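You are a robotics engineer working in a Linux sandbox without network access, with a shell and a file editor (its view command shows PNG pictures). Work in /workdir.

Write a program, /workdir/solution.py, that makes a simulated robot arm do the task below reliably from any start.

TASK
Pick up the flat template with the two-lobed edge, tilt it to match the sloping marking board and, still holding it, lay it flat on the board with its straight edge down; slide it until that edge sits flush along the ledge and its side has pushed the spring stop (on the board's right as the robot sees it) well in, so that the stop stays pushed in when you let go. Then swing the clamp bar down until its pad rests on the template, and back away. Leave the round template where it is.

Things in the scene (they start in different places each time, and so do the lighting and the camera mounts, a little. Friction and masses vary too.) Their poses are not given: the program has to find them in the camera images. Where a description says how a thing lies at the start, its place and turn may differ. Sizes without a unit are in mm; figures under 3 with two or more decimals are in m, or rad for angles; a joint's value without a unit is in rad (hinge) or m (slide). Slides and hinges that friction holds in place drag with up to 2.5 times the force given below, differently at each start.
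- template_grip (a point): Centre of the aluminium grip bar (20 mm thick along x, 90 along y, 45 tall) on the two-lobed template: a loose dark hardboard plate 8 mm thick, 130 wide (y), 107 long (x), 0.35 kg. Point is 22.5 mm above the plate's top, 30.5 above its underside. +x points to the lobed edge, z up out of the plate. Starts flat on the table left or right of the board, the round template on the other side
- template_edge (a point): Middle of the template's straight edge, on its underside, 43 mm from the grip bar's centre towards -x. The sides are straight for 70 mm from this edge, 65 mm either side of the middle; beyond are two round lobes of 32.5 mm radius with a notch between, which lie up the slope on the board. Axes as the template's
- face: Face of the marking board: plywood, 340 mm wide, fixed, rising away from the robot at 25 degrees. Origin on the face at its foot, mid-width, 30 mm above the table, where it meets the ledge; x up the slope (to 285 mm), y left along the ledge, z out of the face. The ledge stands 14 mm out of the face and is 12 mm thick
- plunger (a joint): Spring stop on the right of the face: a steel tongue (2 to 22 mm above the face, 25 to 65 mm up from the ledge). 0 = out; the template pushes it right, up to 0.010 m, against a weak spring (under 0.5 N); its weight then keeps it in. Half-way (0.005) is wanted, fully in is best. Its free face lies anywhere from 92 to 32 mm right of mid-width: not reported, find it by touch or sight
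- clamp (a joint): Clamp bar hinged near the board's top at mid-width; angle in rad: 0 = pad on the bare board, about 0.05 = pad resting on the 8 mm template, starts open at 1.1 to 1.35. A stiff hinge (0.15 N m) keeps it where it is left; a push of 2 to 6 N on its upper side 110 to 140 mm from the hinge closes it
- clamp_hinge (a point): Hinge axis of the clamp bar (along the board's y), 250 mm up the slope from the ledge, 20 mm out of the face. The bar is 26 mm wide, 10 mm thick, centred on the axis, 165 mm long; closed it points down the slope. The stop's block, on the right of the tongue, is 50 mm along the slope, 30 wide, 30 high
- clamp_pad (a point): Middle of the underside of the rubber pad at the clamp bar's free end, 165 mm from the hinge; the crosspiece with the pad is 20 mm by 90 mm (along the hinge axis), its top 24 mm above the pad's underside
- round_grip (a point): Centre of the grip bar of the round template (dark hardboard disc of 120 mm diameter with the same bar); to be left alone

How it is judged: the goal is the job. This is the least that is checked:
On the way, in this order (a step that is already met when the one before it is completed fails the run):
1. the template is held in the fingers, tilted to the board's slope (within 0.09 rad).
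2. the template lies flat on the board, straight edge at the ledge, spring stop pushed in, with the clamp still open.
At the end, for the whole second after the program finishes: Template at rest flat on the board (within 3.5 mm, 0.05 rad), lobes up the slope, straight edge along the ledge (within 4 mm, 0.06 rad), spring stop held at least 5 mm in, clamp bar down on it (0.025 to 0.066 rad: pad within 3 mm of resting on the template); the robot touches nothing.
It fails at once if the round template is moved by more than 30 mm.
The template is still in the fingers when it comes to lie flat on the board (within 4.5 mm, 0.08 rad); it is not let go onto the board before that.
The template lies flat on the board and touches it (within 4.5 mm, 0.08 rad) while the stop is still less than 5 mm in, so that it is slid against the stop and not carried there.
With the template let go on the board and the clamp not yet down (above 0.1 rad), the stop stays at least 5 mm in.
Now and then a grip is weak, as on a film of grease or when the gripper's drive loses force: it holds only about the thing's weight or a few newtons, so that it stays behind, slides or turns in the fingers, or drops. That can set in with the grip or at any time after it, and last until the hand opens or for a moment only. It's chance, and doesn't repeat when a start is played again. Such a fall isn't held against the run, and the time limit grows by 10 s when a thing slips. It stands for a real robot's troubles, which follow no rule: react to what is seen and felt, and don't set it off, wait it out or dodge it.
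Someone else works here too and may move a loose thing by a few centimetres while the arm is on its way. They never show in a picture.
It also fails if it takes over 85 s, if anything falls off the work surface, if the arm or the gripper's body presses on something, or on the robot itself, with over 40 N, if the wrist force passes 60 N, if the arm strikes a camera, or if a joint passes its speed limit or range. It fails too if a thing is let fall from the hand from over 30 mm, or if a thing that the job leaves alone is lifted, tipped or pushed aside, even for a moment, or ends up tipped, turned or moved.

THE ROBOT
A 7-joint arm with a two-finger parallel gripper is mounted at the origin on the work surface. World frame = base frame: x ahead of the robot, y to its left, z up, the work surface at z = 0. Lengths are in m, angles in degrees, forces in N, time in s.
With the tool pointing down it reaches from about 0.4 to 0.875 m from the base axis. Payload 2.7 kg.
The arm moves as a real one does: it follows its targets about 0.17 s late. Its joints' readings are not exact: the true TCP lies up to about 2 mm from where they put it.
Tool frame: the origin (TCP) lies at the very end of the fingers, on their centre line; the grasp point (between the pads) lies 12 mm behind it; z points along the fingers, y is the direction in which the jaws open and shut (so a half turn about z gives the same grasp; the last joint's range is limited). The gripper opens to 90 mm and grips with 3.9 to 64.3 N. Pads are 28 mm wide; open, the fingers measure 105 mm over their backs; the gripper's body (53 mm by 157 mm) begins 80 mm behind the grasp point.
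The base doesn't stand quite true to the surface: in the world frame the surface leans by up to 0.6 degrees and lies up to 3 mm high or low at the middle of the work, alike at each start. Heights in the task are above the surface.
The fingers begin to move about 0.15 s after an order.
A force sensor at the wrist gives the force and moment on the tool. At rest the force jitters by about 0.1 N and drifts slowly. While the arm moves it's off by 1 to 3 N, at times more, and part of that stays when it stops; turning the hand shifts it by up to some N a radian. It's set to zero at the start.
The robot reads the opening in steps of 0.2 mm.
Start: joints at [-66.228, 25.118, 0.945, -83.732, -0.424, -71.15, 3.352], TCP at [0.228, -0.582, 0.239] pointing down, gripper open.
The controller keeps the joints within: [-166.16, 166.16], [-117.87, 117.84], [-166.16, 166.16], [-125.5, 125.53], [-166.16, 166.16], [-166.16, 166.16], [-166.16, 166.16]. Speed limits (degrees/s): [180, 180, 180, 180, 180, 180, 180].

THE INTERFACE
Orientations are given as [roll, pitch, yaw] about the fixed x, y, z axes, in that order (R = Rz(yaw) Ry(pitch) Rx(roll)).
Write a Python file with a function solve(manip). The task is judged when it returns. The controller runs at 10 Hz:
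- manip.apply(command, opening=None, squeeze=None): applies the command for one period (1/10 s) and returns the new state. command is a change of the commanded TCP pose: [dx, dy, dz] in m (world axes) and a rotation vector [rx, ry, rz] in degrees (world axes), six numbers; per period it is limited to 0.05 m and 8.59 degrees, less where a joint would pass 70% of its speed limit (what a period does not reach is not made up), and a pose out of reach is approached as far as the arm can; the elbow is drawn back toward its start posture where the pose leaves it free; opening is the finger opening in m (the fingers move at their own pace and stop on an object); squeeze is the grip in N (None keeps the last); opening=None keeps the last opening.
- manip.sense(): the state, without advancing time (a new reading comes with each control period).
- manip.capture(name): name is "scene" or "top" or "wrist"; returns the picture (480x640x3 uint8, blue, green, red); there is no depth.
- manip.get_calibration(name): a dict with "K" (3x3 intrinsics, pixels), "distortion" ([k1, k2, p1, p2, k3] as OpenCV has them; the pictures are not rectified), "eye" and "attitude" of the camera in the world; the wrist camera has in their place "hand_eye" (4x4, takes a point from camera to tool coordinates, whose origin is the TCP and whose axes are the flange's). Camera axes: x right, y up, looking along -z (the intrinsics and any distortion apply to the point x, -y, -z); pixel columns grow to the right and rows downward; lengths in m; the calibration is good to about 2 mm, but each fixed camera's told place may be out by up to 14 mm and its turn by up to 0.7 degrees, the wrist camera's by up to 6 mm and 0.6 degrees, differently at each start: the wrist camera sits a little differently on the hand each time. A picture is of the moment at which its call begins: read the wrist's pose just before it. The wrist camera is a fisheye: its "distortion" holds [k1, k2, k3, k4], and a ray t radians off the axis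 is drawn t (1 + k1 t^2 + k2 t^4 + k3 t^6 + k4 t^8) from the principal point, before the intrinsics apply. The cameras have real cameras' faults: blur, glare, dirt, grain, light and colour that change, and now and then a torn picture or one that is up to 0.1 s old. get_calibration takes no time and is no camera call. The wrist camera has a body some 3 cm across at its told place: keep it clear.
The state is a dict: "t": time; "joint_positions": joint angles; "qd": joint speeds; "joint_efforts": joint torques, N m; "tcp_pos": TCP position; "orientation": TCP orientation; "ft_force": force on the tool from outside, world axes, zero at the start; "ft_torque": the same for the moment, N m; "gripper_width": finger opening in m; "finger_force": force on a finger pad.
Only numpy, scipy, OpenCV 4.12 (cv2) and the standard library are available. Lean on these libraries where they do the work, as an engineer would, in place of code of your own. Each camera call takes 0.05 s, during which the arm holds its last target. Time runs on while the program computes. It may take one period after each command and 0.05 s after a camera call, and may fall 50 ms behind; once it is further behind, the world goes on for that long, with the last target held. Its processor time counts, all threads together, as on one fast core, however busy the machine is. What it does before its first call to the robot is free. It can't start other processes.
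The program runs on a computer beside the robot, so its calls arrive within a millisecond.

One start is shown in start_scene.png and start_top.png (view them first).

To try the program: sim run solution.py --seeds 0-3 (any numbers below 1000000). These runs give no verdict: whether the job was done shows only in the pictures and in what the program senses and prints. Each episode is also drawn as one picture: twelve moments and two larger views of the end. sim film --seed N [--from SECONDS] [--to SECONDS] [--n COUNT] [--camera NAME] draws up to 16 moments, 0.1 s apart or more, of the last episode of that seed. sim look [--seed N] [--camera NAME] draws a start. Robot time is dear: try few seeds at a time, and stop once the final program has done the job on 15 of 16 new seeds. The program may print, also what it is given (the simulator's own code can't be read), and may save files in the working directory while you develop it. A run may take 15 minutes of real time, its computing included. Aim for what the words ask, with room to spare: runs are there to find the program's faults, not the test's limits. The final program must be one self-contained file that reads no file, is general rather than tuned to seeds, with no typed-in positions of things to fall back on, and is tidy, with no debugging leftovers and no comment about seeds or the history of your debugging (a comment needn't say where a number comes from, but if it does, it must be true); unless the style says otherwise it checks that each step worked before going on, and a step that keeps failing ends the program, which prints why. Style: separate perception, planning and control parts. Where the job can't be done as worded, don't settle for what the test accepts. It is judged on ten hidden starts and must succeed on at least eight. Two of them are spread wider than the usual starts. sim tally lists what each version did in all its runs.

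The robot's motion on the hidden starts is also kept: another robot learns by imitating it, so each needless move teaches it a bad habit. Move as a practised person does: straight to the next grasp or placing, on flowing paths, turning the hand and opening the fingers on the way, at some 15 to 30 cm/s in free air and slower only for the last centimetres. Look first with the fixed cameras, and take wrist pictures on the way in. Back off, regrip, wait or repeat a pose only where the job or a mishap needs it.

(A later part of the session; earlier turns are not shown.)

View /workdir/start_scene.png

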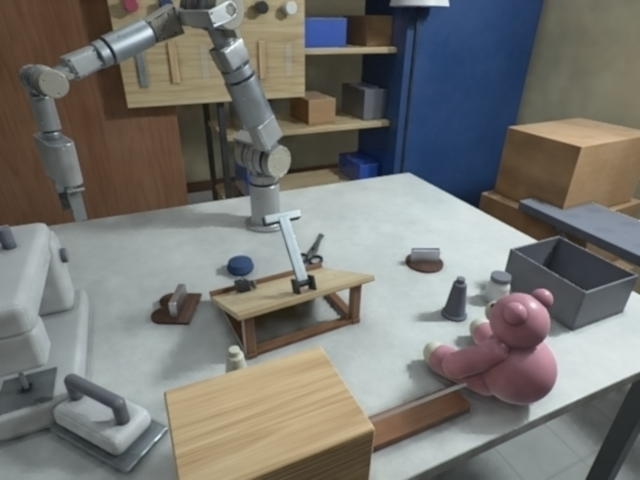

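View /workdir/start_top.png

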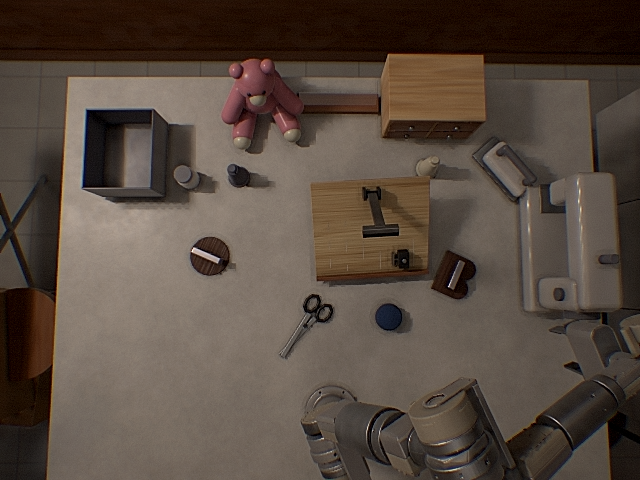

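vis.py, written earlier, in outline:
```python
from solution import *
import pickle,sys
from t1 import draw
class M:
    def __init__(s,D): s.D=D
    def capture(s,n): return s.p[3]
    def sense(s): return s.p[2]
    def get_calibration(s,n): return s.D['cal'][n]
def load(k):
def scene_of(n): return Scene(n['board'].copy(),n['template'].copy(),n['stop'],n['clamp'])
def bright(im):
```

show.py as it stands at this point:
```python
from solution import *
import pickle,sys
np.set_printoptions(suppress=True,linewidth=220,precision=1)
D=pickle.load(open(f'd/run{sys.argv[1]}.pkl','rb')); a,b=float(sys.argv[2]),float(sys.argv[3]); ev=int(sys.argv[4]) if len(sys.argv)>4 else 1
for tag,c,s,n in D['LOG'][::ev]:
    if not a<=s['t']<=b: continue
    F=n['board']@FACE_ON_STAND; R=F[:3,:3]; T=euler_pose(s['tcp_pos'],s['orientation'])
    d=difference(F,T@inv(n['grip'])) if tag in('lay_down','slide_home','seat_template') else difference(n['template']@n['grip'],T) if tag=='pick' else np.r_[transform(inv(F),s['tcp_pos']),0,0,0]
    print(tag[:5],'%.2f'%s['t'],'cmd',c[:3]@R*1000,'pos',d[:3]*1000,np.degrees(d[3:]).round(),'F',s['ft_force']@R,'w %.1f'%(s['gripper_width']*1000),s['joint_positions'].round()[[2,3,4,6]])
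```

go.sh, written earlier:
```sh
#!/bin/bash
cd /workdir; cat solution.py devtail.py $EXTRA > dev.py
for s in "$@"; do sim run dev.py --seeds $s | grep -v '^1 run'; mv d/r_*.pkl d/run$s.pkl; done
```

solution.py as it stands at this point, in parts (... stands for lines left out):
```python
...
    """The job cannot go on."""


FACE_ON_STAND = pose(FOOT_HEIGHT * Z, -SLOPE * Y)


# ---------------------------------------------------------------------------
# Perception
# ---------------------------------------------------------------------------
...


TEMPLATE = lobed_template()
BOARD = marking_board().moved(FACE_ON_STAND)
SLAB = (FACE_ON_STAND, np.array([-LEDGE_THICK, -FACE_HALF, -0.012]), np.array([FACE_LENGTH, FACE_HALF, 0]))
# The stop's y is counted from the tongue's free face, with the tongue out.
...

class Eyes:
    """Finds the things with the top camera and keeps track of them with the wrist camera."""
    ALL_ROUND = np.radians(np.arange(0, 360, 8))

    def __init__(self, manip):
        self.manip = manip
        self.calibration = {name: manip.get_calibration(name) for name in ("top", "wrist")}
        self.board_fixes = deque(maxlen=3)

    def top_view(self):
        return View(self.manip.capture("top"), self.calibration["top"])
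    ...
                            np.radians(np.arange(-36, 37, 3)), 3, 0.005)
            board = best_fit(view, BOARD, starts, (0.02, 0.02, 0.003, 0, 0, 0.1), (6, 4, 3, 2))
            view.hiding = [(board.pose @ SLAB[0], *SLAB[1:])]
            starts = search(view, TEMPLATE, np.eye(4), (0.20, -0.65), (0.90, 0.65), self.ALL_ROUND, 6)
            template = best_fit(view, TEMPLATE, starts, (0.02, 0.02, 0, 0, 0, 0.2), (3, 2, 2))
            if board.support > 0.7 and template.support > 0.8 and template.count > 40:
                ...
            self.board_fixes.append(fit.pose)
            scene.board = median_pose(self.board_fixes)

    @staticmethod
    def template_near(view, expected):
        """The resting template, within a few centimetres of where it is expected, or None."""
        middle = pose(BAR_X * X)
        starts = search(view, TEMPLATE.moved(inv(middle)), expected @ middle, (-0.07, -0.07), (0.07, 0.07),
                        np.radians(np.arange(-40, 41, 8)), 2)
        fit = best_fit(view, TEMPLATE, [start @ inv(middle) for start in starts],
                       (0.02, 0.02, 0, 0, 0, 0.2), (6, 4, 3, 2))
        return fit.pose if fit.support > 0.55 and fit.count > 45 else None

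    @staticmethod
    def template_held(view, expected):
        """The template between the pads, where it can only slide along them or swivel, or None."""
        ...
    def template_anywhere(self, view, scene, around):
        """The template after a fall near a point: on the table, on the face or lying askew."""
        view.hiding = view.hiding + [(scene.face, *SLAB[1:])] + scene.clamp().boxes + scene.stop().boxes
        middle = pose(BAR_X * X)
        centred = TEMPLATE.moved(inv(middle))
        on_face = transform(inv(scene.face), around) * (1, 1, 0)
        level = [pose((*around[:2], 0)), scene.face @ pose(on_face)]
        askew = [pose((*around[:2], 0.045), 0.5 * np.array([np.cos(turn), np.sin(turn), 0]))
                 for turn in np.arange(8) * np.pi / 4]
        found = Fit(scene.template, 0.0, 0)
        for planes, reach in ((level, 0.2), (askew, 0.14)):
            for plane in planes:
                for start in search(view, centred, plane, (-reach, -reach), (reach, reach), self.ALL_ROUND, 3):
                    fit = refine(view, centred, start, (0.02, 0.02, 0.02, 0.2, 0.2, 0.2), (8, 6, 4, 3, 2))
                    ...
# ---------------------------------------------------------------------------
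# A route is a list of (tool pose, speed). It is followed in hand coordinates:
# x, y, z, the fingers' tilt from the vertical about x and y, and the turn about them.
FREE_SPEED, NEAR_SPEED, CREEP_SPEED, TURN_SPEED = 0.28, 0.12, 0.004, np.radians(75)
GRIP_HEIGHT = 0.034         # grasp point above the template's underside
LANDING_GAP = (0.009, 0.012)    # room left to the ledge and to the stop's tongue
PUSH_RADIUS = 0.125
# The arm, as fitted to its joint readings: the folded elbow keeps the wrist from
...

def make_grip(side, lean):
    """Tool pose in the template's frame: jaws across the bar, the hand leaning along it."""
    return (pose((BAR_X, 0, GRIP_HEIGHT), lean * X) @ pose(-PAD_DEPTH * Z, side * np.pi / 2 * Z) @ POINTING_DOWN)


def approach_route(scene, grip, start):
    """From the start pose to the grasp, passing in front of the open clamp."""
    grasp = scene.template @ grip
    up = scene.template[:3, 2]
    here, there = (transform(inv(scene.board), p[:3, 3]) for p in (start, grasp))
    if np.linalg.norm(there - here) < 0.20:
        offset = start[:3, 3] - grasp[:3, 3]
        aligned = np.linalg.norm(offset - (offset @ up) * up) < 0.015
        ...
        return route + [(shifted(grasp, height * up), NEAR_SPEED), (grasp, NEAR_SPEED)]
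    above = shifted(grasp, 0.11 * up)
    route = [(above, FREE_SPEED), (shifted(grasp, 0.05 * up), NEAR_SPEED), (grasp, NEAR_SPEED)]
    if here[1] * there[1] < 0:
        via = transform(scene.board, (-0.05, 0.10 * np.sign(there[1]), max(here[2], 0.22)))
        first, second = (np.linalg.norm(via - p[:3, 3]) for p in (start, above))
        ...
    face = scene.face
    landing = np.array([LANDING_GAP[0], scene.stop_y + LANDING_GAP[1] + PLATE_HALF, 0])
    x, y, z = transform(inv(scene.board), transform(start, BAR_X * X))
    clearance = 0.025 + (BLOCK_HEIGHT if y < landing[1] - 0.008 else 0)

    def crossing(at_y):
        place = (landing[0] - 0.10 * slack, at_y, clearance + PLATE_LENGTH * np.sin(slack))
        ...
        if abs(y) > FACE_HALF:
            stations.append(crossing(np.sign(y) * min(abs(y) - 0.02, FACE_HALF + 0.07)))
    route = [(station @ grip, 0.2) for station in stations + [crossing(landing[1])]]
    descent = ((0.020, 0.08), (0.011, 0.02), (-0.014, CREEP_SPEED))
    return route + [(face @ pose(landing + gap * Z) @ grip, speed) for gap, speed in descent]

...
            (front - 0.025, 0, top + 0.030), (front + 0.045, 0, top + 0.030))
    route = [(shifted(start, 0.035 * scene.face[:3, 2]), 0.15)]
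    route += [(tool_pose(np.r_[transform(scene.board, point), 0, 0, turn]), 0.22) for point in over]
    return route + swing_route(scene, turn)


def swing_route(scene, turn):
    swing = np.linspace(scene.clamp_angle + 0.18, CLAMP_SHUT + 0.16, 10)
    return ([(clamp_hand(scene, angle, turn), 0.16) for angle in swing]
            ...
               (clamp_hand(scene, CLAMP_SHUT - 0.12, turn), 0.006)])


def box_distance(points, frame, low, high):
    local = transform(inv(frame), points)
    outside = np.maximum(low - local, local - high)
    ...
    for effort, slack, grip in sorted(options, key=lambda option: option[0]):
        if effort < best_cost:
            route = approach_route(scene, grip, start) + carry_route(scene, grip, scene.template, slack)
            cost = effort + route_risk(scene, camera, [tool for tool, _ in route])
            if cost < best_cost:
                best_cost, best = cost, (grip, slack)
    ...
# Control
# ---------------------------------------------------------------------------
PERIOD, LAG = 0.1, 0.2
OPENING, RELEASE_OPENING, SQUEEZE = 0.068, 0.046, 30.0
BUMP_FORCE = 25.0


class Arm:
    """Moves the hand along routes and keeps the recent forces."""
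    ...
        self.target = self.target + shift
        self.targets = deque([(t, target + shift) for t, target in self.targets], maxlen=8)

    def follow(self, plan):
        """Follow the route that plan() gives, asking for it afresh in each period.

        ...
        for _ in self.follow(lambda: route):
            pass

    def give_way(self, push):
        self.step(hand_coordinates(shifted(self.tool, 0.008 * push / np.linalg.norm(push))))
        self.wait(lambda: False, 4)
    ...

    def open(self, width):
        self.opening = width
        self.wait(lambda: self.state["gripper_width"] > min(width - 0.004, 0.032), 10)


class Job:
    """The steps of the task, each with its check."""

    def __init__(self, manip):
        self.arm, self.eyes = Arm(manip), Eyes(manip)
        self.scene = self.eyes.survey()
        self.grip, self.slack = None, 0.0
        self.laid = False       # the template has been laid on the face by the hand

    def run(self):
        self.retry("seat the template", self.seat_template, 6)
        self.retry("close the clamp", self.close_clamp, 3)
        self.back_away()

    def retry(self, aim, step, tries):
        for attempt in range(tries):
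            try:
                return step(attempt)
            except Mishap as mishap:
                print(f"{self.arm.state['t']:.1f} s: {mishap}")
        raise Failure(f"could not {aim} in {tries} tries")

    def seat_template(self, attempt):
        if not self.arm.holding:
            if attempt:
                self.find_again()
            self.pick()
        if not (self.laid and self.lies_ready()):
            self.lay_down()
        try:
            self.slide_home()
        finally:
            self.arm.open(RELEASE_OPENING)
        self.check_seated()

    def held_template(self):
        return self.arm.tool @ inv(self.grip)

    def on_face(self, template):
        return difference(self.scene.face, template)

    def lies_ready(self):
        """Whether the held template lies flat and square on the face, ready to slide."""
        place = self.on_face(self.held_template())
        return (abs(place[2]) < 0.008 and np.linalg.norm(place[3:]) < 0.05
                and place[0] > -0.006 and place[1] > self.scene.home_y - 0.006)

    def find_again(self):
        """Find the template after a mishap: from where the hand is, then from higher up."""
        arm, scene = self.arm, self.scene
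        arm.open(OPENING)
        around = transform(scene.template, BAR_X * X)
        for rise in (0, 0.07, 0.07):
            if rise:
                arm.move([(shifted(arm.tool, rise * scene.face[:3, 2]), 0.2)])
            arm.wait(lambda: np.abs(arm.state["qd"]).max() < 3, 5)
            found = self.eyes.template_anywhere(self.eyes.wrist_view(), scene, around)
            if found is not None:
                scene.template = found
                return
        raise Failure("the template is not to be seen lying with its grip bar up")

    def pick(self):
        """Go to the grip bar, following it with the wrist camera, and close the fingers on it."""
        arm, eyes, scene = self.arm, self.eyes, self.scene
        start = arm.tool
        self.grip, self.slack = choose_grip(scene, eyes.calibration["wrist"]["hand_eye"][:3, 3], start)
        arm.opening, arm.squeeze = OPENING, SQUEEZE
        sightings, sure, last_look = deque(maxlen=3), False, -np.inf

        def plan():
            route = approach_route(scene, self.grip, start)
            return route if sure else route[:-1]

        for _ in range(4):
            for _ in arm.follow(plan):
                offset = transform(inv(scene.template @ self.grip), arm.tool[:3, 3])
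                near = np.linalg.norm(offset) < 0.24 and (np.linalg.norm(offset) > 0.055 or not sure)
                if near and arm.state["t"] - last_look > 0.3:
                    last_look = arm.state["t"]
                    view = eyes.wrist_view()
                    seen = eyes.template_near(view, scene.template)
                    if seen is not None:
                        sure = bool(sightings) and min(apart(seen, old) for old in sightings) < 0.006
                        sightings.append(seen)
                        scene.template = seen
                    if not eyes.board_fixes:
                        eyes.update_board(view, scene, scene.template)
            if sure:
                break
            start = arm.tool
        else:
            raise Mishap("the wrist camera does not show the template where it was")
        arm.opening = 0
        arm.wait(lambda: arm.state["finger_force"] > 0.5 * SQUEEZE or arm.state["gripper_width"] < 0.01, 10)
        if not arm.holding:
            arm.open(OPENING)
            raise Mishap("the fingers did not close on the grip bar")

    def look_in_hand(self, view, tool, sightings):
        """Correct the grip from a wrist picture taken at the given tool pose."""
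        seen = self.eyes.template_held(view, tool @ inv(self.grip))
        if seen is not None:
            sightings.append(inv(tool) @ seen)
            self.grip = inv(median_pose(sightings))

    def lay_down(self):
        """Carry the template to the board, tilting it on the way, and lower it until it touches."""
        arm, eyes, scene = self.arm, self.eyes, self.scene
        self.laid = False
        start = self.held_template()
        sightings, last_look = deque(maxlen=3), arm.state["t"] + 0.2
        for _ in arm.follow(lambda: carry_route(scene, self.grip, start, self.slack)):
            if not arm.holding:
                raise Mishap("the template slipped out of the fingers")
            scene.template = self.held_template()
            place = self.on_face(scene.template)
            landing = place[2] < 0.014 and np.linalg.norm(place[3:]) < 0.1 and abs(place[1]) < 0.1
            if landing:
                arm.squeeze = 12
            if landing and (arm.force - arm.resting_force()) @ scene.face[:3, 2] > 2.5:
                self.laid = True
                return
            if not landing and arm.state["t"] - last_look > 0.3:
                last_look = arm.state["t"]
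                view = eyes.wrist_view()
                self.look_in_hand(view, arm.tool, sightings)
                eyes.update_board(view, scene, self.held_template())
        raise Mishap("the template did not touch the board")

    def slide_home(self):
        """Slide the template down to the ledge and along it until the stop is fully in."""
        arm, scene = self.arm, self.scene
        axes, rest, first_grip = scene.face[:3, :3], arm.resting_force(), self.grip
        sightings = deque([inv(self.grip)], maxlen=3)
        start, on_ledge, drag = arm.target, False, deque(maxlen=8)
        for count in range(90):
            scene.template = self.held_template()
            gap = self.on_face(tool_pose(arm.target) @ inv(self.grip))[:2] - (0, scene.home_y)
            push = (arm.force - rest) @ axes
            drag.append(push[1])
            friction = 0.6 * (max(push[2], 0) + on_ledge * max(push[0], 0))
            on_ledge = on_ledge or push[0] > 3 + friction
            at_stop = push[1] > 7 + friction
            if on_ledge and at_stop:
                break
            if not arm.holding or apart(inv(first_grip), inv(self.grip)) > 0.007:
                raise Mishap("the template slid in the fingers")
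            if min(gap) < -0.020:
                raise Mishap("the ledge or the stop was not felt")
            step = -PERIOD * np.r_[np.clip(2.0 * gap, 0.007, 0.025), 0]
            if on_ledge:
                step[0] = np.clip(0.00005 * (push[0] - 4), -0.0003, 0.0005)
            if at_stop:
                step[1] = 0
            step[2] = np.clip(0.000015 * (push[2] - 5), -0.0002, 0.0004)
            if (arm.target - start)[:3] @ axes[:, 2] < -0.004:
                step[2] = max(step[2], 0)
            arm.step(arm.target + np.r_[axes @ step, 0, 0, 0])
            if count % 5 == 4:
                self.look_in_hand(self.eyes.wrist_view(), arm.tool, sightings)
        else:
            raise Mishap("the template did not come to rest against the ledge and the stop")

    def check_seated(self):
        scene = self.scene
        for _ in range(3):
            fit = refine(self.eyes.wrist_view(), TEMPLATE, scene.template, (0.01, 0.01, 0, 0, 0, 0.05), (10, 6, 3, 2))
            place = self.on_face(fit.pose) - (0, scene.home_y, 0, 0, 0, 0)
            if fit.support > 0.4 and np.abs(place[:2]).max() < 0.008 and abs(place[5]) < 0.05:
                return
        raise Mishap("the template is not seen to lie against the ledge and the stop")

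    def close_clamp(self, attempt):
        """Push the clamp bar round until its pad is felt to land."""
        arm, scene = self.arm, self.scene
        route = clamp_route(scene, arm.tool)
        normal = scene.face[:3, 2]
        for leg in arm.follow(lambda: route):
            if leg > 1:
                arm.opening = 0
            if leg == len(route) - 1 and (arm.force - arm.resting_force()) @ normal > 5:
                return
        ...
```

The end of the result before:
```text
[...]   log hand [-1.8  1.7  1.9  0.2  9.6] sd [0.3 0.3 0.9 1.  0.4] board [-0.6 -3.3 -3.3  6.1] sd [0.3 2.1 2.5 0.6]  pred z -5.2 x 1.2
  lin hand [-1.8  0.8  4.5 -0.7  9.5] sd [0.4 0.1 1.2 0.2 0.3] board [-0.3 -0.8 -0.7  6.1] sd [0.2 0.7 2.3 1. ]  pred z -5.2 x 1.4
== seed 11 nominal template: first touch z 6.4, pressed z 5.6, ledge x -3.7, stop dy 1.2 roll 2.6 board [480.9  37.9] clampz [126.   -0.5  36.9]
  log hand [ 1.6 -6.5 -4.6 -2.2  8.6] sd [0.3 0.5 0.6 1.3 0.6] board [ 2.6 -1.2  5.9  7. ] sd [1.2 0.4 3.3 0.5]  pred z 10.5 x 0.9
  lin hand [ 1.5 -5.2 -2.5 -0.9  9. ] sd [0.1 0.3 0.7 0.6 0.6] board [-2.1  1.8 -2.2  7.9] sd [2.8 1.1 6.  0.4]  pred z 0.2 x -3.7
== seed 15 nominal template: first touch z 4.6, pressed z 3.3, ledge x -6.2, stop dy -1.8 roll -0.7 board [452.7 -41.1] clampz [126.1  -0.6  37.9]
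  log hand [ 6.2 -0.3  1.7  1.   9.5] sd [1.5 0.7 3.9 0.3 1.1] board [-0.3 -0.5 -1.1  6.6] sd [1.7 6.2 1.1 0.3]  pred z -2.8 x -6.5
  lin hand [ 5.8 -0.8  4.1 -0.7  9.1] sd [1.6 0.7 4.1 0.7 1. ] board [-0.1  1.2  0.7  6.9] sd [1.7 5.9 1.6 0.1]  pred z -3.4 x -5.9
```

```bash
cd /workdir; python3 - <<'E'
s=open('solution.py').read()
def between(a,b,new):
    global s
    i=s.index(a); j=s.index(b,i); s=s[:i]+new+s[j:]
def rep(a,b):
    global s
    assert a in s,a
    s=s.replace(a,b)
rep('''        self.board_fixes = deque(maxlen=3)
''','''        self.told_mount = self.calibration["wrist"]["hand_eye"]
        self.mount_errors = []
        self.board_fixes = deque(maxlen=3)

    @property
    def mount(self):
        return self.calibration["wrist"]["hand_eye"]
''')
between('''    @staticmethod
    def template_held''','# ------','''    def template_held(self, view, tool, grip):
        """How the template has slid along, slid down and swivelled since it was gripped, or None."""
        centre = tool @ inv(grip) @ GRASP_POINT
        shape, freedom = TEMPLATE.moved(inv(GRASP_POINT)), (0.005, 0.01, 0.01, 0.1, 0, 0.01)
        fit = refine(view, shape, centre, freedom, (8, 5, 3, 2))
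        if fit.support < 0.6:
            starts = [centre @ pose((0, along, -down), swivel * X)
                      for along, down, swivel in product((-0.015, 0, 0.015), (0, 0.018), (-0.3, 0, 0.3))]
            rough = best_fit(view, shape, starts, freedom, (8,))
            other = refine(view, shape, rough.pose, freedom, (8, 5, 3, 2))
            fit = other if other.support > fit.support + 0.1 else fit
        if fit.support < 0.5 or fit.count < 30:
            return None
        # The jaws centre the bar, so any offset seen across them is the camera's own.
        offset = transform(inv(tool), fit.pose[:3, 3])[1]
        self.mount_errors.append(offset + self.told_mount[1, 3] - self.mount[1, 3])
        self.calibration["wrist"]["hand_eye"] = pose(-np.median(self.mount_errors) * Y) @ self.told_mount
        return difference(centre, fit.pose)[1:4]

    def template_fallen(self, scene, around):
        """The template near a point after a mishap: flat on the table or the face, or else askew."""
        level = [pose((*around[:2], 0)), scene.face @ pose(transform(inv(scene.face), around) * (1, 1, 0))]
        askew = [pose((*around[:2], height), 0.45 * np.array([np.cos(turn), np.sin(turn), 0]))
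                 for turn in np.arange(8) * np.pi / 4 for height in (0.04,)]
        flat, loose = (0.02, 0.02, 0, 0, 0, 0.2), (0.02, 0.02, 0.02, 0.2, 0.2, 0.2)
        wrist = self.wrist_view()
        lying = self.best_on_planes(wrist, scene, level, flat)
        if lying.support < 0.8:
            tipped = self.best_on_planes(wrist, scene, level + askew, loose)
            if tipped.support > max(lying.support + 0.12, 0.65):
                return tipped.pose
        if lying.support > 0.6:
            return lying.pose
        lying = self.best_on_planes(self.top_view(), scene, level, flat)
        return lying.pose if lying.support > 0.85 else None

    @staticmethod
    def best_on_planes(view, scene, planes, freedom):
        hand = view.hiding
        view.hiding = hand + [(scene.face, *SLAB[1:])] + scene.clamp().boxes + scene.stop().boxes
        best = Fit(scene.template, 0.0, 0)
        for plane in planes:
            for start in search(view, CENTRED_TEMPLATE, plane, (-0.17, -0.17), (0.17, 0.17), ALL_ROUND, 3):
                fit = refine(view, CENTRED_TEMPLATE, start, freedom, (8, 5, 3, 2))
                if fit.count > 55 and fit.support > best.support:
                    best = Fit(fit.pose @ inv(UNDER_BAR), fit.support, fit.count)
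        view.hiding = hand
        return best


''')
rep('''        middle = pose(BAR_X * X)
        starts = search(view, TEMPLATE.moved(inv(middle)), expected @ middle, (-0.07, -0.07), (0.07, 0.07),
                        np.radians(np.arange(-40, 41, 8)), 2)
        fit = best_fit(view, TEMPLATE, [start @ inv(middle) for start in starts],
                       (0.02, 0.02, 0, 0, 0, 0.2), (6, 4, 3, 2))
        return fit.pose if''','''        starts = search(view, CENTRED_TEMPLATE, expected @ UNDER_BAR, (-0.08, -0.08), (0.08, 0.08),
                        np.radians(np.arange(-40, 41, 8)), 2)
        fit = best_fit(view, CENTRED_TEMPLATE, starts, (0.02, 0.02, 0, 0, 0, 0.2), (6, 4, 3, 2))
        return fit.pose @ inv(UNDER_BAR) if''')
rep("    ALL_ROUND = np.radians(np.arange(0, 360, 8))\n","")
rep("self.ALL_ROUND","ALL_ROUND")
rep('''BOARD = marking''','''CENTRED_TEMPLATE = TEMPLATE.moved(inv(UNDER_BAR))
ALL_ROUND = np.radians(np.arange(0, 360, 8))
BOARD = marking''')
rep('''FACE_ON_STAND = pose(FOOT_HEIGHT * Z, -SLOPE * Y)
''','''FACE_ON_STAND = pose(FOOT_HEIGHT * Z, -SLOPE * Y)
UNDER_BAR = pose(BAR_X * X)
GRASP_POINT = pose((BAR_X, 0, 0.034))
''')
rep("GRIP_HEIGHT = 0.034         # grasp point above the template's underside\n","")
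rep("(pose((BAR_X, 0, GRIP_HEIGHT), lean * X) @ pose(-PAD_DEPTH * Z, side * np.pi / 2 * Z) @ POINTING_DOWN)","GRASP_POINT @ pose(rotvec=lean * X) @ pose(-PAD_DEPTH * Z, side * np.pi / 2 * Z) @ POINTING_DOWN")
rep('''def approach_route''','''def slipped_grip(grip, along, down, swivel):
    """The grip after a slip. Falls and swivels within the camera's accuracy are left out."""
    slip = pose((0, along, down * (down < -0.006)), swivel * (abs(swivel) > 0.07) * X)
    return GRASP_POINT @ inv(slip) @ inv(GRASP_POINT) @ grip


def approach_route''')
between("    if np.linalg.norm(there - here) < 0.20:","    if here[1] * there[1] < 0:",'''    above = shifted(grasp, np.clip(np.linalg.norm(there - here), 0.06, 0.11) * up)
    route = [(above, FREE_SPEED), (shifted(grasp, 0.05 * up), NEAR_SPEED), (grasp, NEAR_SPEED)]
''')
rep("    if here[1] * there[1] < 0:","    if here[1] * there[1] < 0 and abs(here[1]) > FACE_HALF:")
rep("    clearance = 0.025 + (BLOCK_HEIGHT if y < landing[1] - 0.008 else 0)\n","""    square = abs(heading(inv(face) @ start)) < 0.2
    clearance = 0.025 + (0 if y > landing[1] + (-0.008 if square else 0.02) else BLOCK_HEIGHT)
""")
rep("((0.020, 0.08), (0.011, 0.02), (-0.014, CREEP_SPEED))","((0.015, 0.08), (0.006, 0.02), (-0.016, CREEP_SPEED))")
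rep("0.28, 0.12, 0.004,","0.28, 0.12, 0.005,")
rep("route + swing_route(scene, turn)","route + swing_route(scene, scene.clamp_angle, turn)")
between("def swing_route","def box_distance",'''def swing_route(scene, angle, turn):
    """From clear above the bar, which stands at the given angle, until past its seat."""
    swing = [(clamp_hand(scene, a, turn), 0.16) for a in np.linspace(angle + 0.18, CLAMP_SHUT + 0.16, 10)]
    return swing + [(clamp_hand(scene, CLAMP_SHUT + 0.06, turn), 0.05),
                    (clamp_hand(scene, CLAMP_SHUT - 0.10, turn), 0.009)]


''')
rep("route_risk(scene, camera, [tool for tool, _ in route])","route_risk(scene, camera, [start] + [tool for tool, _ in route])")
rep("OPENING, RELEASE_OPENING, SQUEEZE = 0.068, 0.046, 30.0\n","""OPENING, RELEASE_OPENING = 0.068, 0.046
# On the board a light grip lets the template settle flat and limits the contact force.
SQUEEZE, LIGHT_SQUEEZE = 30.0, 14.0
""")
between("    def follow(self","    def give_way",'''    def follow(self, route, goal=None, may_finish=lambda: True):
        """Follow a route, yielding in each period how many legs lie beyond the present one.

        A point runs along the straight legs and the hand is sent to the mean of its last few
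        places, which rounds the corners. The route shifts so as to end at goal(), and its last
        leg is only taken while may_finish().
        """
        ends = [hand_coordinates(tool) for tool, _ in route]
        point, leg, shift = self.target, 0, np.zeros(6)
        trail = deque([point] * 4, maxlen=4)
        while True:
            last = len(route) - (1 if may_finish() else 2)
            leg, time_left = min(leg, last), PERIOD
            while time_left > 0:
                way = ends[leg] - point
                needed = max(np.linalg.norm(way[:3]) / route[leg][1], np.linalg.norm(way[3:]) / TURN_SPEED)
                point = ends[leg] if needed <= time_left else point + way * time_left / needed
                time_left -= needed
                if leg == last:
                    break
                leg += time_left > 0
            if goal:
                change = hand_coordinates(goal()) - ends[-1] - shift
                change[5] = (change[5] + np.pi) % (2 * np.pi) - np.pi
                shift = shift + np.clip(change, -SHIFT_LIMIT, SHIFT_LIMIT)
            trail.append(point + shift)
            self.step(np.mean(trail, axis=0))
            push = self.force - self.resting_force()
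            if np.linalg.norm(push) > BUMP_FORCE:
                self.give_way(push)
                raise Mishap("the hand bumped into something")
            yield len(route) - 1 - leg
            arrived = leg == last and time_left >= 0 and np.ptp(trail, axis=0).max() < 0.002
            if arrived and last == len(route) - 1:
                return

    def move(self, route):
        for _ in self.follow(route):
            pass

''')
rep("BUMP_FORCE = 25.0\n","BUMP_FORCE = 25.0\nSHIFT_LIMIT = np.array([0.012, 0.012, 0.012, 0.03, 0.03, 0.05])     # route correction per period\n")
rep('''width - 0.004, 0.032), 10)
''','''width - 0.004, 0.032), 10)

    def close(self, squeeze):
        self.opening, self.squeeze = 0, squeeze
        self.wait(lambda: self.state["finger_force"] > 0.5 * squeeze or self.state["gripper_width"] < 0.01, 10)
        if not self.holding:
            self.open(OPENING)
            raise Mishap("the fingers did not close on the grip bar")
''')
between("class Job:","def solve",'''class Job:
    """The steps of the task, each with its check."""

    def __init__(self, manip):
        self.arm, self.eyes = Arm(manip), Eyes(manip)
        self.scene = self.eyes.survey()
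        self.planned_grip = self.grip = None    # tool pose in the template's frame
        self.slack = 0.0
        self.slips = deque(maxlen=3)
        self.last_look = -np.inf

    def run(self):
        self.retry("seat the template", self.seat_template, 5)
        self.retry("close the clamp", self.close_clamp, 2)
        self.arm.move([(shifted(self.arm.tool, 0.10 * self.scene.face[:3, 2]), 0.22)])

    def retry(self, aim, step, tries):
        for attempt in range(tries):
            try:
                return step(attempt)
            except Mishap as mishap:
                print(f"{self.arm.state['t']:.1f} s: {mishap}")
        raise Failure(f"could not {aim} in {tries} tries")

    def seat_template(self, attempt):
        if not self.arm.holding:
            if attempt:
                self.find_again()
            self.pick()
        self.lay_down()
        self.retry("slide the template home", self.slide_home, 3)
        self.release()

    def held_template(self):
        return self.arm.tool @ inv(self.grip)

    def time_to_look(self):
        due = self.arm.state["t"] - self.last_look > 0.3
        if due:
            self.last_look = self.arm.state["t"]
        return due

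    def find_again(self):
        """Open the hand and rise until the template is in view."""
        arm, scene = self.arm, self.scene
        arm.opening = OPENING
        around = transform(scene.template, BAR_X * X)
        for rise in (0.055, 0.06, 0.06):
            arm.move([(shifted(arm.tool, rise * scene.face[:3, 2]), 0.2)])
            arm.wait(lambda: False, 2)
            found = self.eyes.template_fallen(scene, around)
            if found is not None:
                scene.template = found
                return
        raise Failure("the template is not to be seen lying with its grip bar up")

    def pick(self):
        """Go to the grip bar, following it with the wrist camera, and close the fingers on it."""
        arm, eyes, scene = self.arm, self.eyes, self.scene
        self.planned_grip, self.slack = choose_grip(scene, eyes.mount[:3, 3], arm.tool)
        self.grip = self.planned_grip
        self.slips.clear()
        arm.opening = OPENING
        sightings, sure, waited = deque(maxlen=2), False, 0
        route = approach_route(scene, self.grip, arm.tool)
        for legs_left in arm.follow(route, lambda: scene.template @ self.grip, lambda: sure):
            distance = np.linalg.norm(difference(scene.template @ self.grip, arm.tool)[:3])
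            if distance < 0.24 and (distance > 0.06 or not sure) and self.time_to_look():
                view = eyes.wrist_view()
                seen = eyes.template_near(view, scene.template)
                if seen is not None:
                    sure = any(apart(seen, earlier) < 0.008 for earlier in sightings)
                    sightings.append(seen)
                    scene.template = seen
                eyes.update_board(view, scene, scene.template)
            waited += legs_left <= 1 and not sure
            if waited > 20:
                raise Mishap("the wrist camera does not show the template where it was")
        arm.close(SQUEEZE)

    def lay_down(self):
        """Carry the template to the board, tilting it on the way, and lower it until it touches."""
        arm, eyes, scene = self.arm, self.eyes, self.scene
        route = carry_route(scene, self.grip, self.held_template(), self.slack)
        end = inv(scene.board) @ route[-1][0] @ inv(self.grip)
        self.last_look = arm.state["t"] + 0.1
        for legs_left in arm.follow(route, lambda: scene.board @ end @ self.grip):
            if not arm.holding:
                raise Mishap("the template slipped out of the fingers")
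            scene.template = self.held_template()
            if legs_left <= 1:
                arm.squeeze = LIGHT_SQUEEZE
                if (arm.force - arm.resting_force()) @ scene.face[:3, 2] > (6 if legs_left else 2.5):
                    return
            if difference(scene.face, scene.template)[2] > 0.008 or legs_left > 2:
                if self.time_to_look():
                    view = eyes.wrist_view()
                    slip = eyes.template_held(view, arm.tool, self.planned_grip)
                    if slip is not None:
                        self.slips.append(slip)
                        self.grip = slipped_grip(self.planned_grip, *np.median(self.slips, axis=0))
                    eyes.update_board(view, scene, self.held_template())
        raise Mishap("the template did not touch the board")

    def slide_home(self, attempt):
        """Slide the template down to the ledge and along it until the stop is felt to bottom."""
        arm, scene = self.arm, self.scene
        if attempt:
            self.regrip()
        axes, rest, start = scene.face[:3, :3], arm.resting_force(), arm.target
        on_ledge, slides = False, deque([0, 0], maxlen=2)
        for _ in range(80):
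            scene.template = self.held_template()
            gap = difference(scene.face, tool_pose(arm.target) @ inv(self.grip))[:2] - (0, scene.home_y)
            push = (arm.force - rest) @ axes
            friction = 0.6 * (max(push[2], 0) + on_ledge * max(push[0], 0))
            on_ledge = on_ledge or push[0] > 3 + friction
            at_stop = push[1] > 5 + friction and gap[1] < 0.006
            if on_ledge and at_stop:
                return
            if min(np.abs(slides)) > 0.005:
                scene.template = scene.template @ pose(slides[-1] * Y)
                raise Mishap("the fingers slid along the grip bar")
            if not arm.holding or min(gap) < -0.020 or np.linalg.norm(push) > 40:
                break
            step = -PERIOD * np.r_[np.clip(2.0 * gap, 0.009, 0.025), 0]
            if on_ledge:
                step[0] = np.clip(0.00008 * (push[0] - 3), -0.0003, 0.0005)
            if at_stop:
                step[1] = 0
            sunk = (start - arm.target)[:3] @ axes[:, 2]
            step[2] = 0.0002 * (int(push[2] > 10) - int(push[2] < 2.5 and sunk < 0.004))
            arm.step(arm.target + np.r_[axes @ step, 0, 0, 0])
            if gap[1] < 0 and self.time_to_look():
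                slides.append(self.eyes.slide_in_fingers(self.held_template()))
        raise Mishap("the template did not come to rest against the ledge and the stop")

    def regrip(self):
        """With the template lying on the face, open the hand and take the middle of the bar again."""
        arm, scene = self.arm, self.scene
        arm.open(RELEASE_OPENING)
        self.grip = self.planned_grip
        place = difference(scene.face, scene.template)
        arm.move([(scene.face @ pose(place[:3], place[5] * Z) @ self.grip, 0.08)])
        arm.close(LIGHT_SQUEEZE)

    def release(self):
        """Let go, and check that the template stays against the ledge and the stop."""
        scene = self.scene
        self.arm.open(RELEASE_OPENING)
        for _ in range(3):
            view = self.eyes.wrist_view()
            fit = refine(view, TEMPLATE, scene.template, (0.005, 0.01, 0, 0, 0, 0.02), (10, 6, 3, 2))
            place = difference(scene.face @ pose(scene.home_y * Y), fit.pose)
            if fit.support > 0.4 and np.abs(place[:2]).max() < 0.008 and abs(place[5]) < 0.05:
                return
        raise Mishap("the template is not seen to lie against the ledge and the stop")

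    def close_clamp(self, attempt):
        """Push the clamp bar round until its pad is felt to land on the template."""
        arm, scene = self.arm, self.scene
        if attempt:
            route = swing_route(scene, max(self.fingertip_angle(), CLAMP_SHUT), arm.target[5])
        else:
            route = clamp_route(scene, arm.tool)
        for legs_left in arm.follow(route):
            if legs_left < len(route) - 2:
                arm.opening, arm.squeeze = 0, LIGHT_SQUEEZE
            if legs_left == 0 and (arm.force - arm.resting_force()) @ scene.face[:3, 2] > 5:
                if abs(self.fingertip_angle() - CLAMP_SHUT) < 0.07:
                    return
                raise Mishap("the clamp bar stopped short of the template")
        raise Mishap("the clamp's pad was not felt to land")

    def fingertip_angle(self):
        """The angle of a clamp bar that touches the fingertips."""
        x, _, z = transform(inv(self.scene.face), self.arm.tool[:3, 3]) - HINGE
        return np.arctan2(z, -x) - (CLAMP_HALF_THICK + FINGER_THICK * np.sin(SLOPE)) / PUSH_RADIUS


''')
rep("    def template_fallen(",'''    def slide_in_fingers(self, expected):
        """How far along its grip bar the template lies from where the hand should have it."""
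        fit = refine(self.wrist_view(), TEMPLATE, expected, (0.002, 0.01, 0, 0, 0, 0), (14, 8, 4, 2))
        return difference(expected, fit.pose)[1] if fit.support > 0.4 else 0.0

    def template_fallen(''')
rep("pose((*around[:2], height), 0.45","pose((*around[:2], 0.04), 0.45")
rep(" for height in (0.04,)]","]")
open('solution.py','w').write(s)
E
cat > summ.py <<'E'
from vis import *
for k in sys.argv[1:]:
    D,m,e=load(k); L=D['LOG']
    try:
        sl=[l for l in L if l[0]=='slide_home']; l0=[l for l in L if l[0]=='lay_down'][-1]; sc=scene_of(sl[-1][3]); F=sc.face
        pl=lambda l:difference(F,euler_pose(l[2]['tcp_pos'],l[2]['orientation'])@inv(l[3]['grip']))[:3]*1e3-(0,sc.home_y*1e3,0)
        rest=np.median([l[2]['ft_force'] for l in [l for l in L if l[0]=='lay_down'][-10:-3]],0)
        N=np.array([(l[2]['ft_force']-rest)@F[:3,:3] for l in sl]); cl=[l for l in L if l[0]=='close_clamp']
        J=np.array([l[2]['joint_positions'] for l in L]); g=[l for l in L if l[0]=='pick'][-1][3]
        print(k,'board',sc.board[:2,3]*1e3,'grip',np.degrees(hand_coordinates(g['grip'])[3:]).round(),round(np.degrees(g['slack'])),'touch',pl(l0),'end',pl(sl[-1]),'maxF',N.max(0),'contact %.0f%%'%(100*np.mean(N[:,2]>1.5)),'clamp',transform(inv(F),cl[-1][2]['tcp_pos'])[2].round(4)*1e3,'J3,7',np.abs(J).max(0)[[2,6]].round(),'t',[round([l for l in L if l[0]==t][-1][2]['t'],1) for t in('pick','lay_down','slide_home','close_clamp')])
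    except Exception as x: print(k,'--',repr(x))
E
./go.sh 6 11 3 12; python3 summ.py 6 11 3 12;  python3 show.py 6 0 99 | grep -B14 -A22 ^slide
```

```text
seed 6: ran (19.98 s, 0.28 s of it while the program computed)
  peaks (forces smoothed over 0.04 s; joint_speed as a share of its limit): {'wrist_N': 26.81, 'joint_speed': 0.47}
seed 6 drawn, picture: /workdir/pics/film_27_6.png
seed 11: stopped at 19.00 s: the program stopped with an error, or used up its computing time (19.0 s, 0.25 s of it while the program computed)
  peaks (forces smoothed over 0.04 s; joint_speed as a share of its limit): {'wrist_N': 29.52, 'joint_speed': 0.49}
  printed:
    Traceback (most recent call last):
      File "/workdir/dev.py", line 1003, in solve
        try: _solve(s)
             ~~~~~~^^^
      File "/workdir/dev.py", line 975, in solve
        Job(manip).run()
        ~~~~~~~~~~~~~~^^
      File "/workdir/dev.py", line 807, in run
        self.arm.move([(shifted(self.arm.tool, 0.10 * self.scene.face[:3, 2]), 0.22)])
        ~~~~~~~~~~~~~^^^^^^^^^^^^^^^^^^^^^^^^^^^^^^^^^^^^^^^^^^^^^^^^^^^^^^^^^^^^^^^^^
      File "/workdir/dev.py", line 767, in move
        for _ in self.follow(route):
                 ~~~~~~~~~~~^^^^^^^
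      File "/workdir/dev.py", line 760, in follow
        raise Mishap("the hand bumped into something")
    program.Mishap: the hand bumped into something
seed 11 drawn, picture: /workdir/pics/film_28_11.png
seed 3: ran (19.21 s, 0.41 s of it while the program computed)
  peaks (forces smoothed over 0.04 s; joint_speed as a share of its limit): {'wrist_N': 26.66, 'joint_speed': 0.47}; upsets: ['template was moved 25 mm at 1.3 s']
seed 3 drawn, picture: /workdir/pics/film_29_3.png
seed 12: ran (19.2 s, 0.65 s of it while the program computed)
  peaks (forces smoothed over 0.04 s; joint_speed as a share of its limit): {'wrist_N': 28.74, 'joint_speed': 0.51}
seed 12 drawn, picture: /workdir/pics/film_30_12.png
6 board [448.3  54.6] grip [-0. -0. 90.] 10 touch [ 9.5 21.9  0.1] end [-1.5 -1.7 -0.2] maxF [10.2 11.2 31.1] contact 47% clamp 35.7 J3,7 [ 69. 134.] t [4.1, 11.3, 13.3, 17.9]
11 board [479.5  38.1] grip [-0. -0. 90.] 0 touch [ 8.8 21.7  3.9] end [-2.2 -4.2  2.4] maxF [11.7 21.  23.1] contact 88% clamp 36.1 J3,7 [ 42. 137.] t [5.9, 11.4, 14.0, 18.4]
3 board [459.9 -19.2] grip [ -0.   0. -90.] 0 touch [ 9.3 21.5 -0.9] end [-0.4 -1.7 -2. ] maxF [13.6 15.1 29.2] contact 82% clamp 35.7 J3,7 [63. 85.] t [3.9, 10.3, 12.7, 17.1]
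12 board [436.1 132.7] grip [ -0.   0. -90.] 0 touch [ 9.6 21.5  5.2] end [-8.4 -1.8  4.5] maxF [ 6.1  9.1 32.6] contact 60% clamp 38.0 J3,7 [ 74. 163.] t [6.2, 10.7, 12.8, 17.1]
lay_d 10.03 cmd [-0.   0.  -0.6] pos [10.5 23.5  7. ] [ 0. -0.  0.] F [-4.4 -4.7 -3.5] w 19.9 [ -39. -125.   39. -110.]
lay_d 10.13 cmd [-0.2  0.1 -0.4] pos [10.3 23.2  6.1] [ 0. -0.  0.] F [-4.4 -4.6 -3. ] w 19.9 [ -39. -125.   39. -110.]
lay_d 10.23 cmd [-0.2  0.1 -0.4] pos [10.  23.3  5.5] [ 0. -0.  0.] F [-4.4 -4.9 -3.1] w 19.9 [ -39. -125.   39. -110.]
lay_d 10.33 cmd [-0.2  0.1 -0.4] pos [ 9.8 23.4  5. ] [ 0. -0.  0.] F [-4.6 -4.9 -3.2] w 19.9 [ -39. -125.   39. -110.]
lay_d 10.43 cmd [-0.  -0.  -0.5] pos [ 9.6 23.6  4.5] [ 0. -0.  0.] F [-4.7 -5.  -3.1] w 19.9 [ -39. -125.   40. -110.]
lay_d 10.53 cmd [-0.  -0.  -0.5] pos [ 9.5 23.7  4.1] [ 0. -0.  0.] F [-4.5 -4.8 -3.2] w 19.9 [ -39. -125.   40. -110.]
lay_d 10.63 cmd [-0.  -0.  -0.5] pos [ 9.5 23.7  3.6] [ 0. -0.  0.] F [-4.6 -5.1 -3. ] w 19.9 [ -39. -125.   40. -110.]
lay_d 10.73 cmd [-0.  -0.  -0.5] pos [ 9.5 23.7  3.1] [ 0. -0. -0.] F [-4.8 -5.1 -3.2] w 19.9 [ -39. -125.   40. -110.]
lay_d 10.83 cmd [-0.  -0.  -0.5] pos [ 9.5 23.7  2.6] [ 0. -0. -0.] F [-4.7 -5.2 -3. ] w 19.9 [ -38. -125.   40. -110.]
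lay_d 10.93 cmd [-0.  -0.  -0.5] pos [ 9.5 23.7  2.1] [ 0. -0. -0.] F [-4.9 -5.1 -2.9] w 19.9 [ -38. -125.   40. -110.]
lay_d 11.03 cmd [-0.  -0.  -0.5] pos [ 9.5 23.7  1.6] [ 0. -0. -0.] F [-4.9 -5.  -2.8] w 19.9 [ -38. -125.   40. -111.]
lay_d 11.13 cmd [-0.  -0.  -0.5] pos [ 9.5 23.7  1.1] [ 0. -0. -0.] F [-4.7 -5.2 -3. ] w 19.9 [ -38. -125.   40. -111.]
lay_d 11.23 cmd [-0.  -0.  -0.5] pos [ 9.5 23.7  0.6] [ 0. -0. -0.] F [-4.6 -5.  -2.8] w 19.9 [ -38. -125.   40. -111.]
lay_d 11.33 cmd [-0.  -0.  -0.5] pos [ 9.5 23.9  0.1] [ 0. -0.  0.] F [-5.1 -3.8  1.3] w 19.9 [ -38. -125.   40. -111.]
slide 11.43 cmd [-1.8 -2.5  0. ] pos [ 9.5 24.  -0.3] [ 0. -0.  0.] F [-4.6 -4.1  1.3] w 19.9 [ -38. -125.   41. -111.]
slide 11.53 cmd [-1.4 -2.5  0. ] pos [ 9.1 24.6 -1. ] [ 0. -0.  0.] F [-3.8 -6.2 28.1] w 19.9 [ -38. -125.   42. -113.]
slide 11.63 cmd [-1.2 -2.5  0.2] pos [ 9.1 24.3 -1.3] [ 0. -0.  0.] F [-0.8  4.1 26.3] w 19.9 [ -38. -125.   44. -115.]
slide 11.73 cmd [-0.9 -2.5  0.2] pos [ 8.  21.8 -1.3] [ 0. -0.  0.] F [-1.8  2.7 21.4] w 19.9 [ -39. -125.   46. -117.]
slide 11.83 cmd [-0.9 -2.4  0.2] pos [ 6.9 18.8 -1.2] [ 0. -0.  0.] F [-1.9  1.4 18.7] w 19.9 [ -39. -125.   48. -119.]
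slide 11.93 cmd [-0.9 -1.9  0.2] pos [ 5.8 16.  -1.2] [ 0. -0.  0.] F [-2.5  0.4 15.4] w 19.9 [ -40. -125.   50. -121.]
slide 12.03 cmd [-0.9 -1.5  0.2] pos [ 4.9 13.4 -1.1] [ 0. -0.  0.] F [-3.4 -0.5 11.4] w 19.9 [ -41. -125.   51. -123.]
slide 12.13 cmd [-0.9 -1.2  0.2] pos [ 3.9 11.2 -1.1] [ 0. -0.  0.] F [-3.2 -2.   7.2] w 19.9 [ -41. -125.   53. -125.]
slide 12.23 cmd [-0.9 -1.   0.2] pos [ 2.9  9.2 -1. ] [ 0. -0.  0.] F [-3.6 -3.4  0.9] w 19.9 [ -42. -125.   54. -126.]
slide 12.33 cmd [-0.9 -0.9  0. ] pos [ 1.4  7.  -0.7] [ 0. -0.  0.] F [-3.4 -4.3 -2.2] w 19.9 [ -43. -125.   55. -128.]
slide 12.43 cmd [-0.9 -0.9 -0.2] pos [-0.7  5.  -0.3] [ 0. -0. -0.] F [-4.7 -4.7 -3.2] w 19.9 [ -44. -125.   57. -129.]
slide 12.53 cmd [-0.9 -0.9 -0.2] pos [-1.1  3.8 -0.1] [-0. -0. -0.] F [-0.8 -3.9 -3.2] w 19.9 [ -45. -125.   58. -131.]
slide 12.63 cmd [ 0.1 -0.9 -0.2] pos [-1.4  2.9  0. ] [-0. -0. -0.] F [ 2.9 -3.3 -3.4] w 20.0 [ -45. -125.   59. -132.]
slide 12.73 cmd [ 0.4 -0.9 -0.2] pos [-1.4  2.4 -0. ] [ 0. -0. -0.] F [ 4.9 -1.1 -2.2] w 20.0 [ -46. -125.   60. -133.]
slide 12.83 cmd [ 0.5 -0.9 -0.2] pos [-1.4  2.3 -0.1] [ 0. -0. -0.] F [ 4.2 -3.  -1.7] w 20.0 [ -46. -125.   61. -133.]
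slide 12.98 cmd [ 0.5 -0.9 -0.2] pos [-1.5  2.1 -0.1] [ 0. -0.  0.] F [ 5.4 -1.  -2. ] w 20.0 [ -46. -125.   61. -134.]
slide 13.08 cmd [ 0.5 -0.9 -0.2] pos [-1.5  1.8 -0.1] [ 0. -0.  0.] F [ 5.5  1.1 -3.6] w 20.0 [ -46. -125.   61. -134.]
slide 13.18 cmd [ 0.5 -0.9 -0.2] pos [-1.5  1.1 -0.2] [ 0. -0.  0.] F [ 4.6  3.5 -3.2] w 20.0 [ -46. -125.   61. -134.]
slide 13.33 cmd [ 0.5 -0.9 -0.2] pos [-1.5  0.3 -0.2] [ 0. -0.  0.] F [ 3.5  6.2 -3.1] w 20.0 [ -46. -125.   61. -134.]
relea 13.43 cmd [0. 0. 0.] pos [41.6 -2.7 21.8] [0. 0. 0.] F [ 2.6  8.2 -2.8] w 20.0 [ -46. -125.   61. -134.]
relea 13.53 cmd [0. 0. 0.] pos [41.5 -3.8 21.7] [0. 0. 0.] F [-1.6 -2.5  0.1] w 22.5 [ -46. -125.   61. -134.]
relea 13.63 cmd [0. 0. 0.] pos [41.6 -5.7 21.6] [0. 0. 0.] F [-2.1 -4.6  0.2] w 33.1 [ -46. -125.   61. -134.]
close 13.78 cmd [-0.1 -0.   3.7] pos [41.6 -7.2 21.5] [0. 0. 0.] F [-2.9 -4.9  0.6] w 45.1 [ -46. -125.   61. -134.]
close 13.88 cmd [-0.2 -0.1  7.5] pos [41.3 -6.4 21.9] [0. 0. 0.] F [-2.8 -5.2  0. ] w 45.9 [ -46. -125.   60. -134.]
close 13.98 cmd [-0.3  0.  12.2] pos [40.1 -5.9 26.2] [0. 0. 0.] F [-3.2 -4.2 -0.3] w 45.9 [ -47. -125.   60. -133.]
close 14.08 cmd [-0.5  0.2 17.7] pos [38.  -6.2 35.6] [0. 0. 0.] F [-4.  -5.  -0.7] w 45.9 [ -50. -125.   58. -130.]
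close 14.18 cmd [-0.7  0.3 19.5] pos [37.6 -5.1 49.7] [0. 0. 0.] F [-2.5 -4.7  0.5] w 45.9 [ -55. -124.   54. -127.]
close 14.28 cmd [-0.8  0.5 21.2] pos [37.3 -4.  66.6] [0. 0. 0.] F [-3.4 -5.1  1.5] w 45.9 [ -60. -122.   50. -122.]
close 14.38 cmd [-0.9  0.6 22. ] pos [37.  -3.  85.7] [0. 0. 0.] F [-4.2 -5.8  1.5] w 45.9 [ -64. -120.   46. -118.]
close 14.48 cmd [ 2.9  0.6 19.8] pos [ 37.1  -2.4 106.4] [0. 0. 0.] F [-2.2 -4.5  1. ] w 45.9 [ -67. -116.   42. -115.]
close 14.58 cmd [ 8.   0.5 16.9] pos [ 38.8  -1.  127. ] [0. 0. 0.] F [-2.5 -4.9  1.5] w 45.9 [ -69. -113.   39. -112.]
close 14.68 cmd [13.1  0.5 13.9] pos [ 43.8  -0.5 145.5] [0. 0. 0.] F [-2.6 -5.2  1.5] w 43.4 [ -69. -109.   36. -109.]
close 14.78 cmd [18.2  0.5 11. ] pos [ 54.   -4.  162.1] [0. 0. 0.] F [-4.1 -4.9  1.7] w 33.1 [ -68. -106.   33. -107.]
close 14.88 cmd [19.5  0.5 10.2] pos [ 68.5  -4.2 175.2] [0. 0. 0.] F [-3.6 -4.6  1.4] w 21.2 [ -67. -103.   31. -106.]
close 14.98 cmd [19.5  0.5 10.2] pos [ 85.9  -3.6 186.5] [0. 0. 0.] F [-4.1 -5.3  2.2] w 9.2 [ -66. -100.   29. -104.]
close 15.08 cmd [19.5  0.4  7.2] pos [104.7  -3.2 196.8] [0. 0. 0.] F [-2.9 -5.1  2.5] w 1.3 [ -64.  -97.   27. -103.]
close 15.18 cmd [19.7  0.3  2.3] pos [124.2  -2.7 205.4] [0. 0. 0.] F [-2.9 -4.6  1.8] w 0.5 [ -62.  -94.   26. -101.]
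close 15.28 cmd [19.8  0.2 -2.6] pos [143.9  -2.3 210.6] [0. 0. 0.] F [-3.4 -4.6  0.9] w 0.5 [ -60.  -91.   25. -100.]
close 15.38 cmd [18.   0.  -8.2] pos [164.3  -2.  212.9] [0. 0. 0.] F [-3.3 -3.7  2.3] w 0.5 [ -57.  -88.   24. -100.]
close 15.48 cmd [ 13.8   0.  -11.6] pos [183.8  -2.3 209.9] [0. 0. 0.] F [-4.3 -5.3  2. ] w 0.5 [ -54.  -85.   24. -100.]
close 15.58 cmd [  9.5  -0.  -13.2] pos [200.   -2.3 201.4] [0. 0. 0.] F [-3.  -4.7  1.1] w 0.5 [-51. -83.  24. -99.]
```

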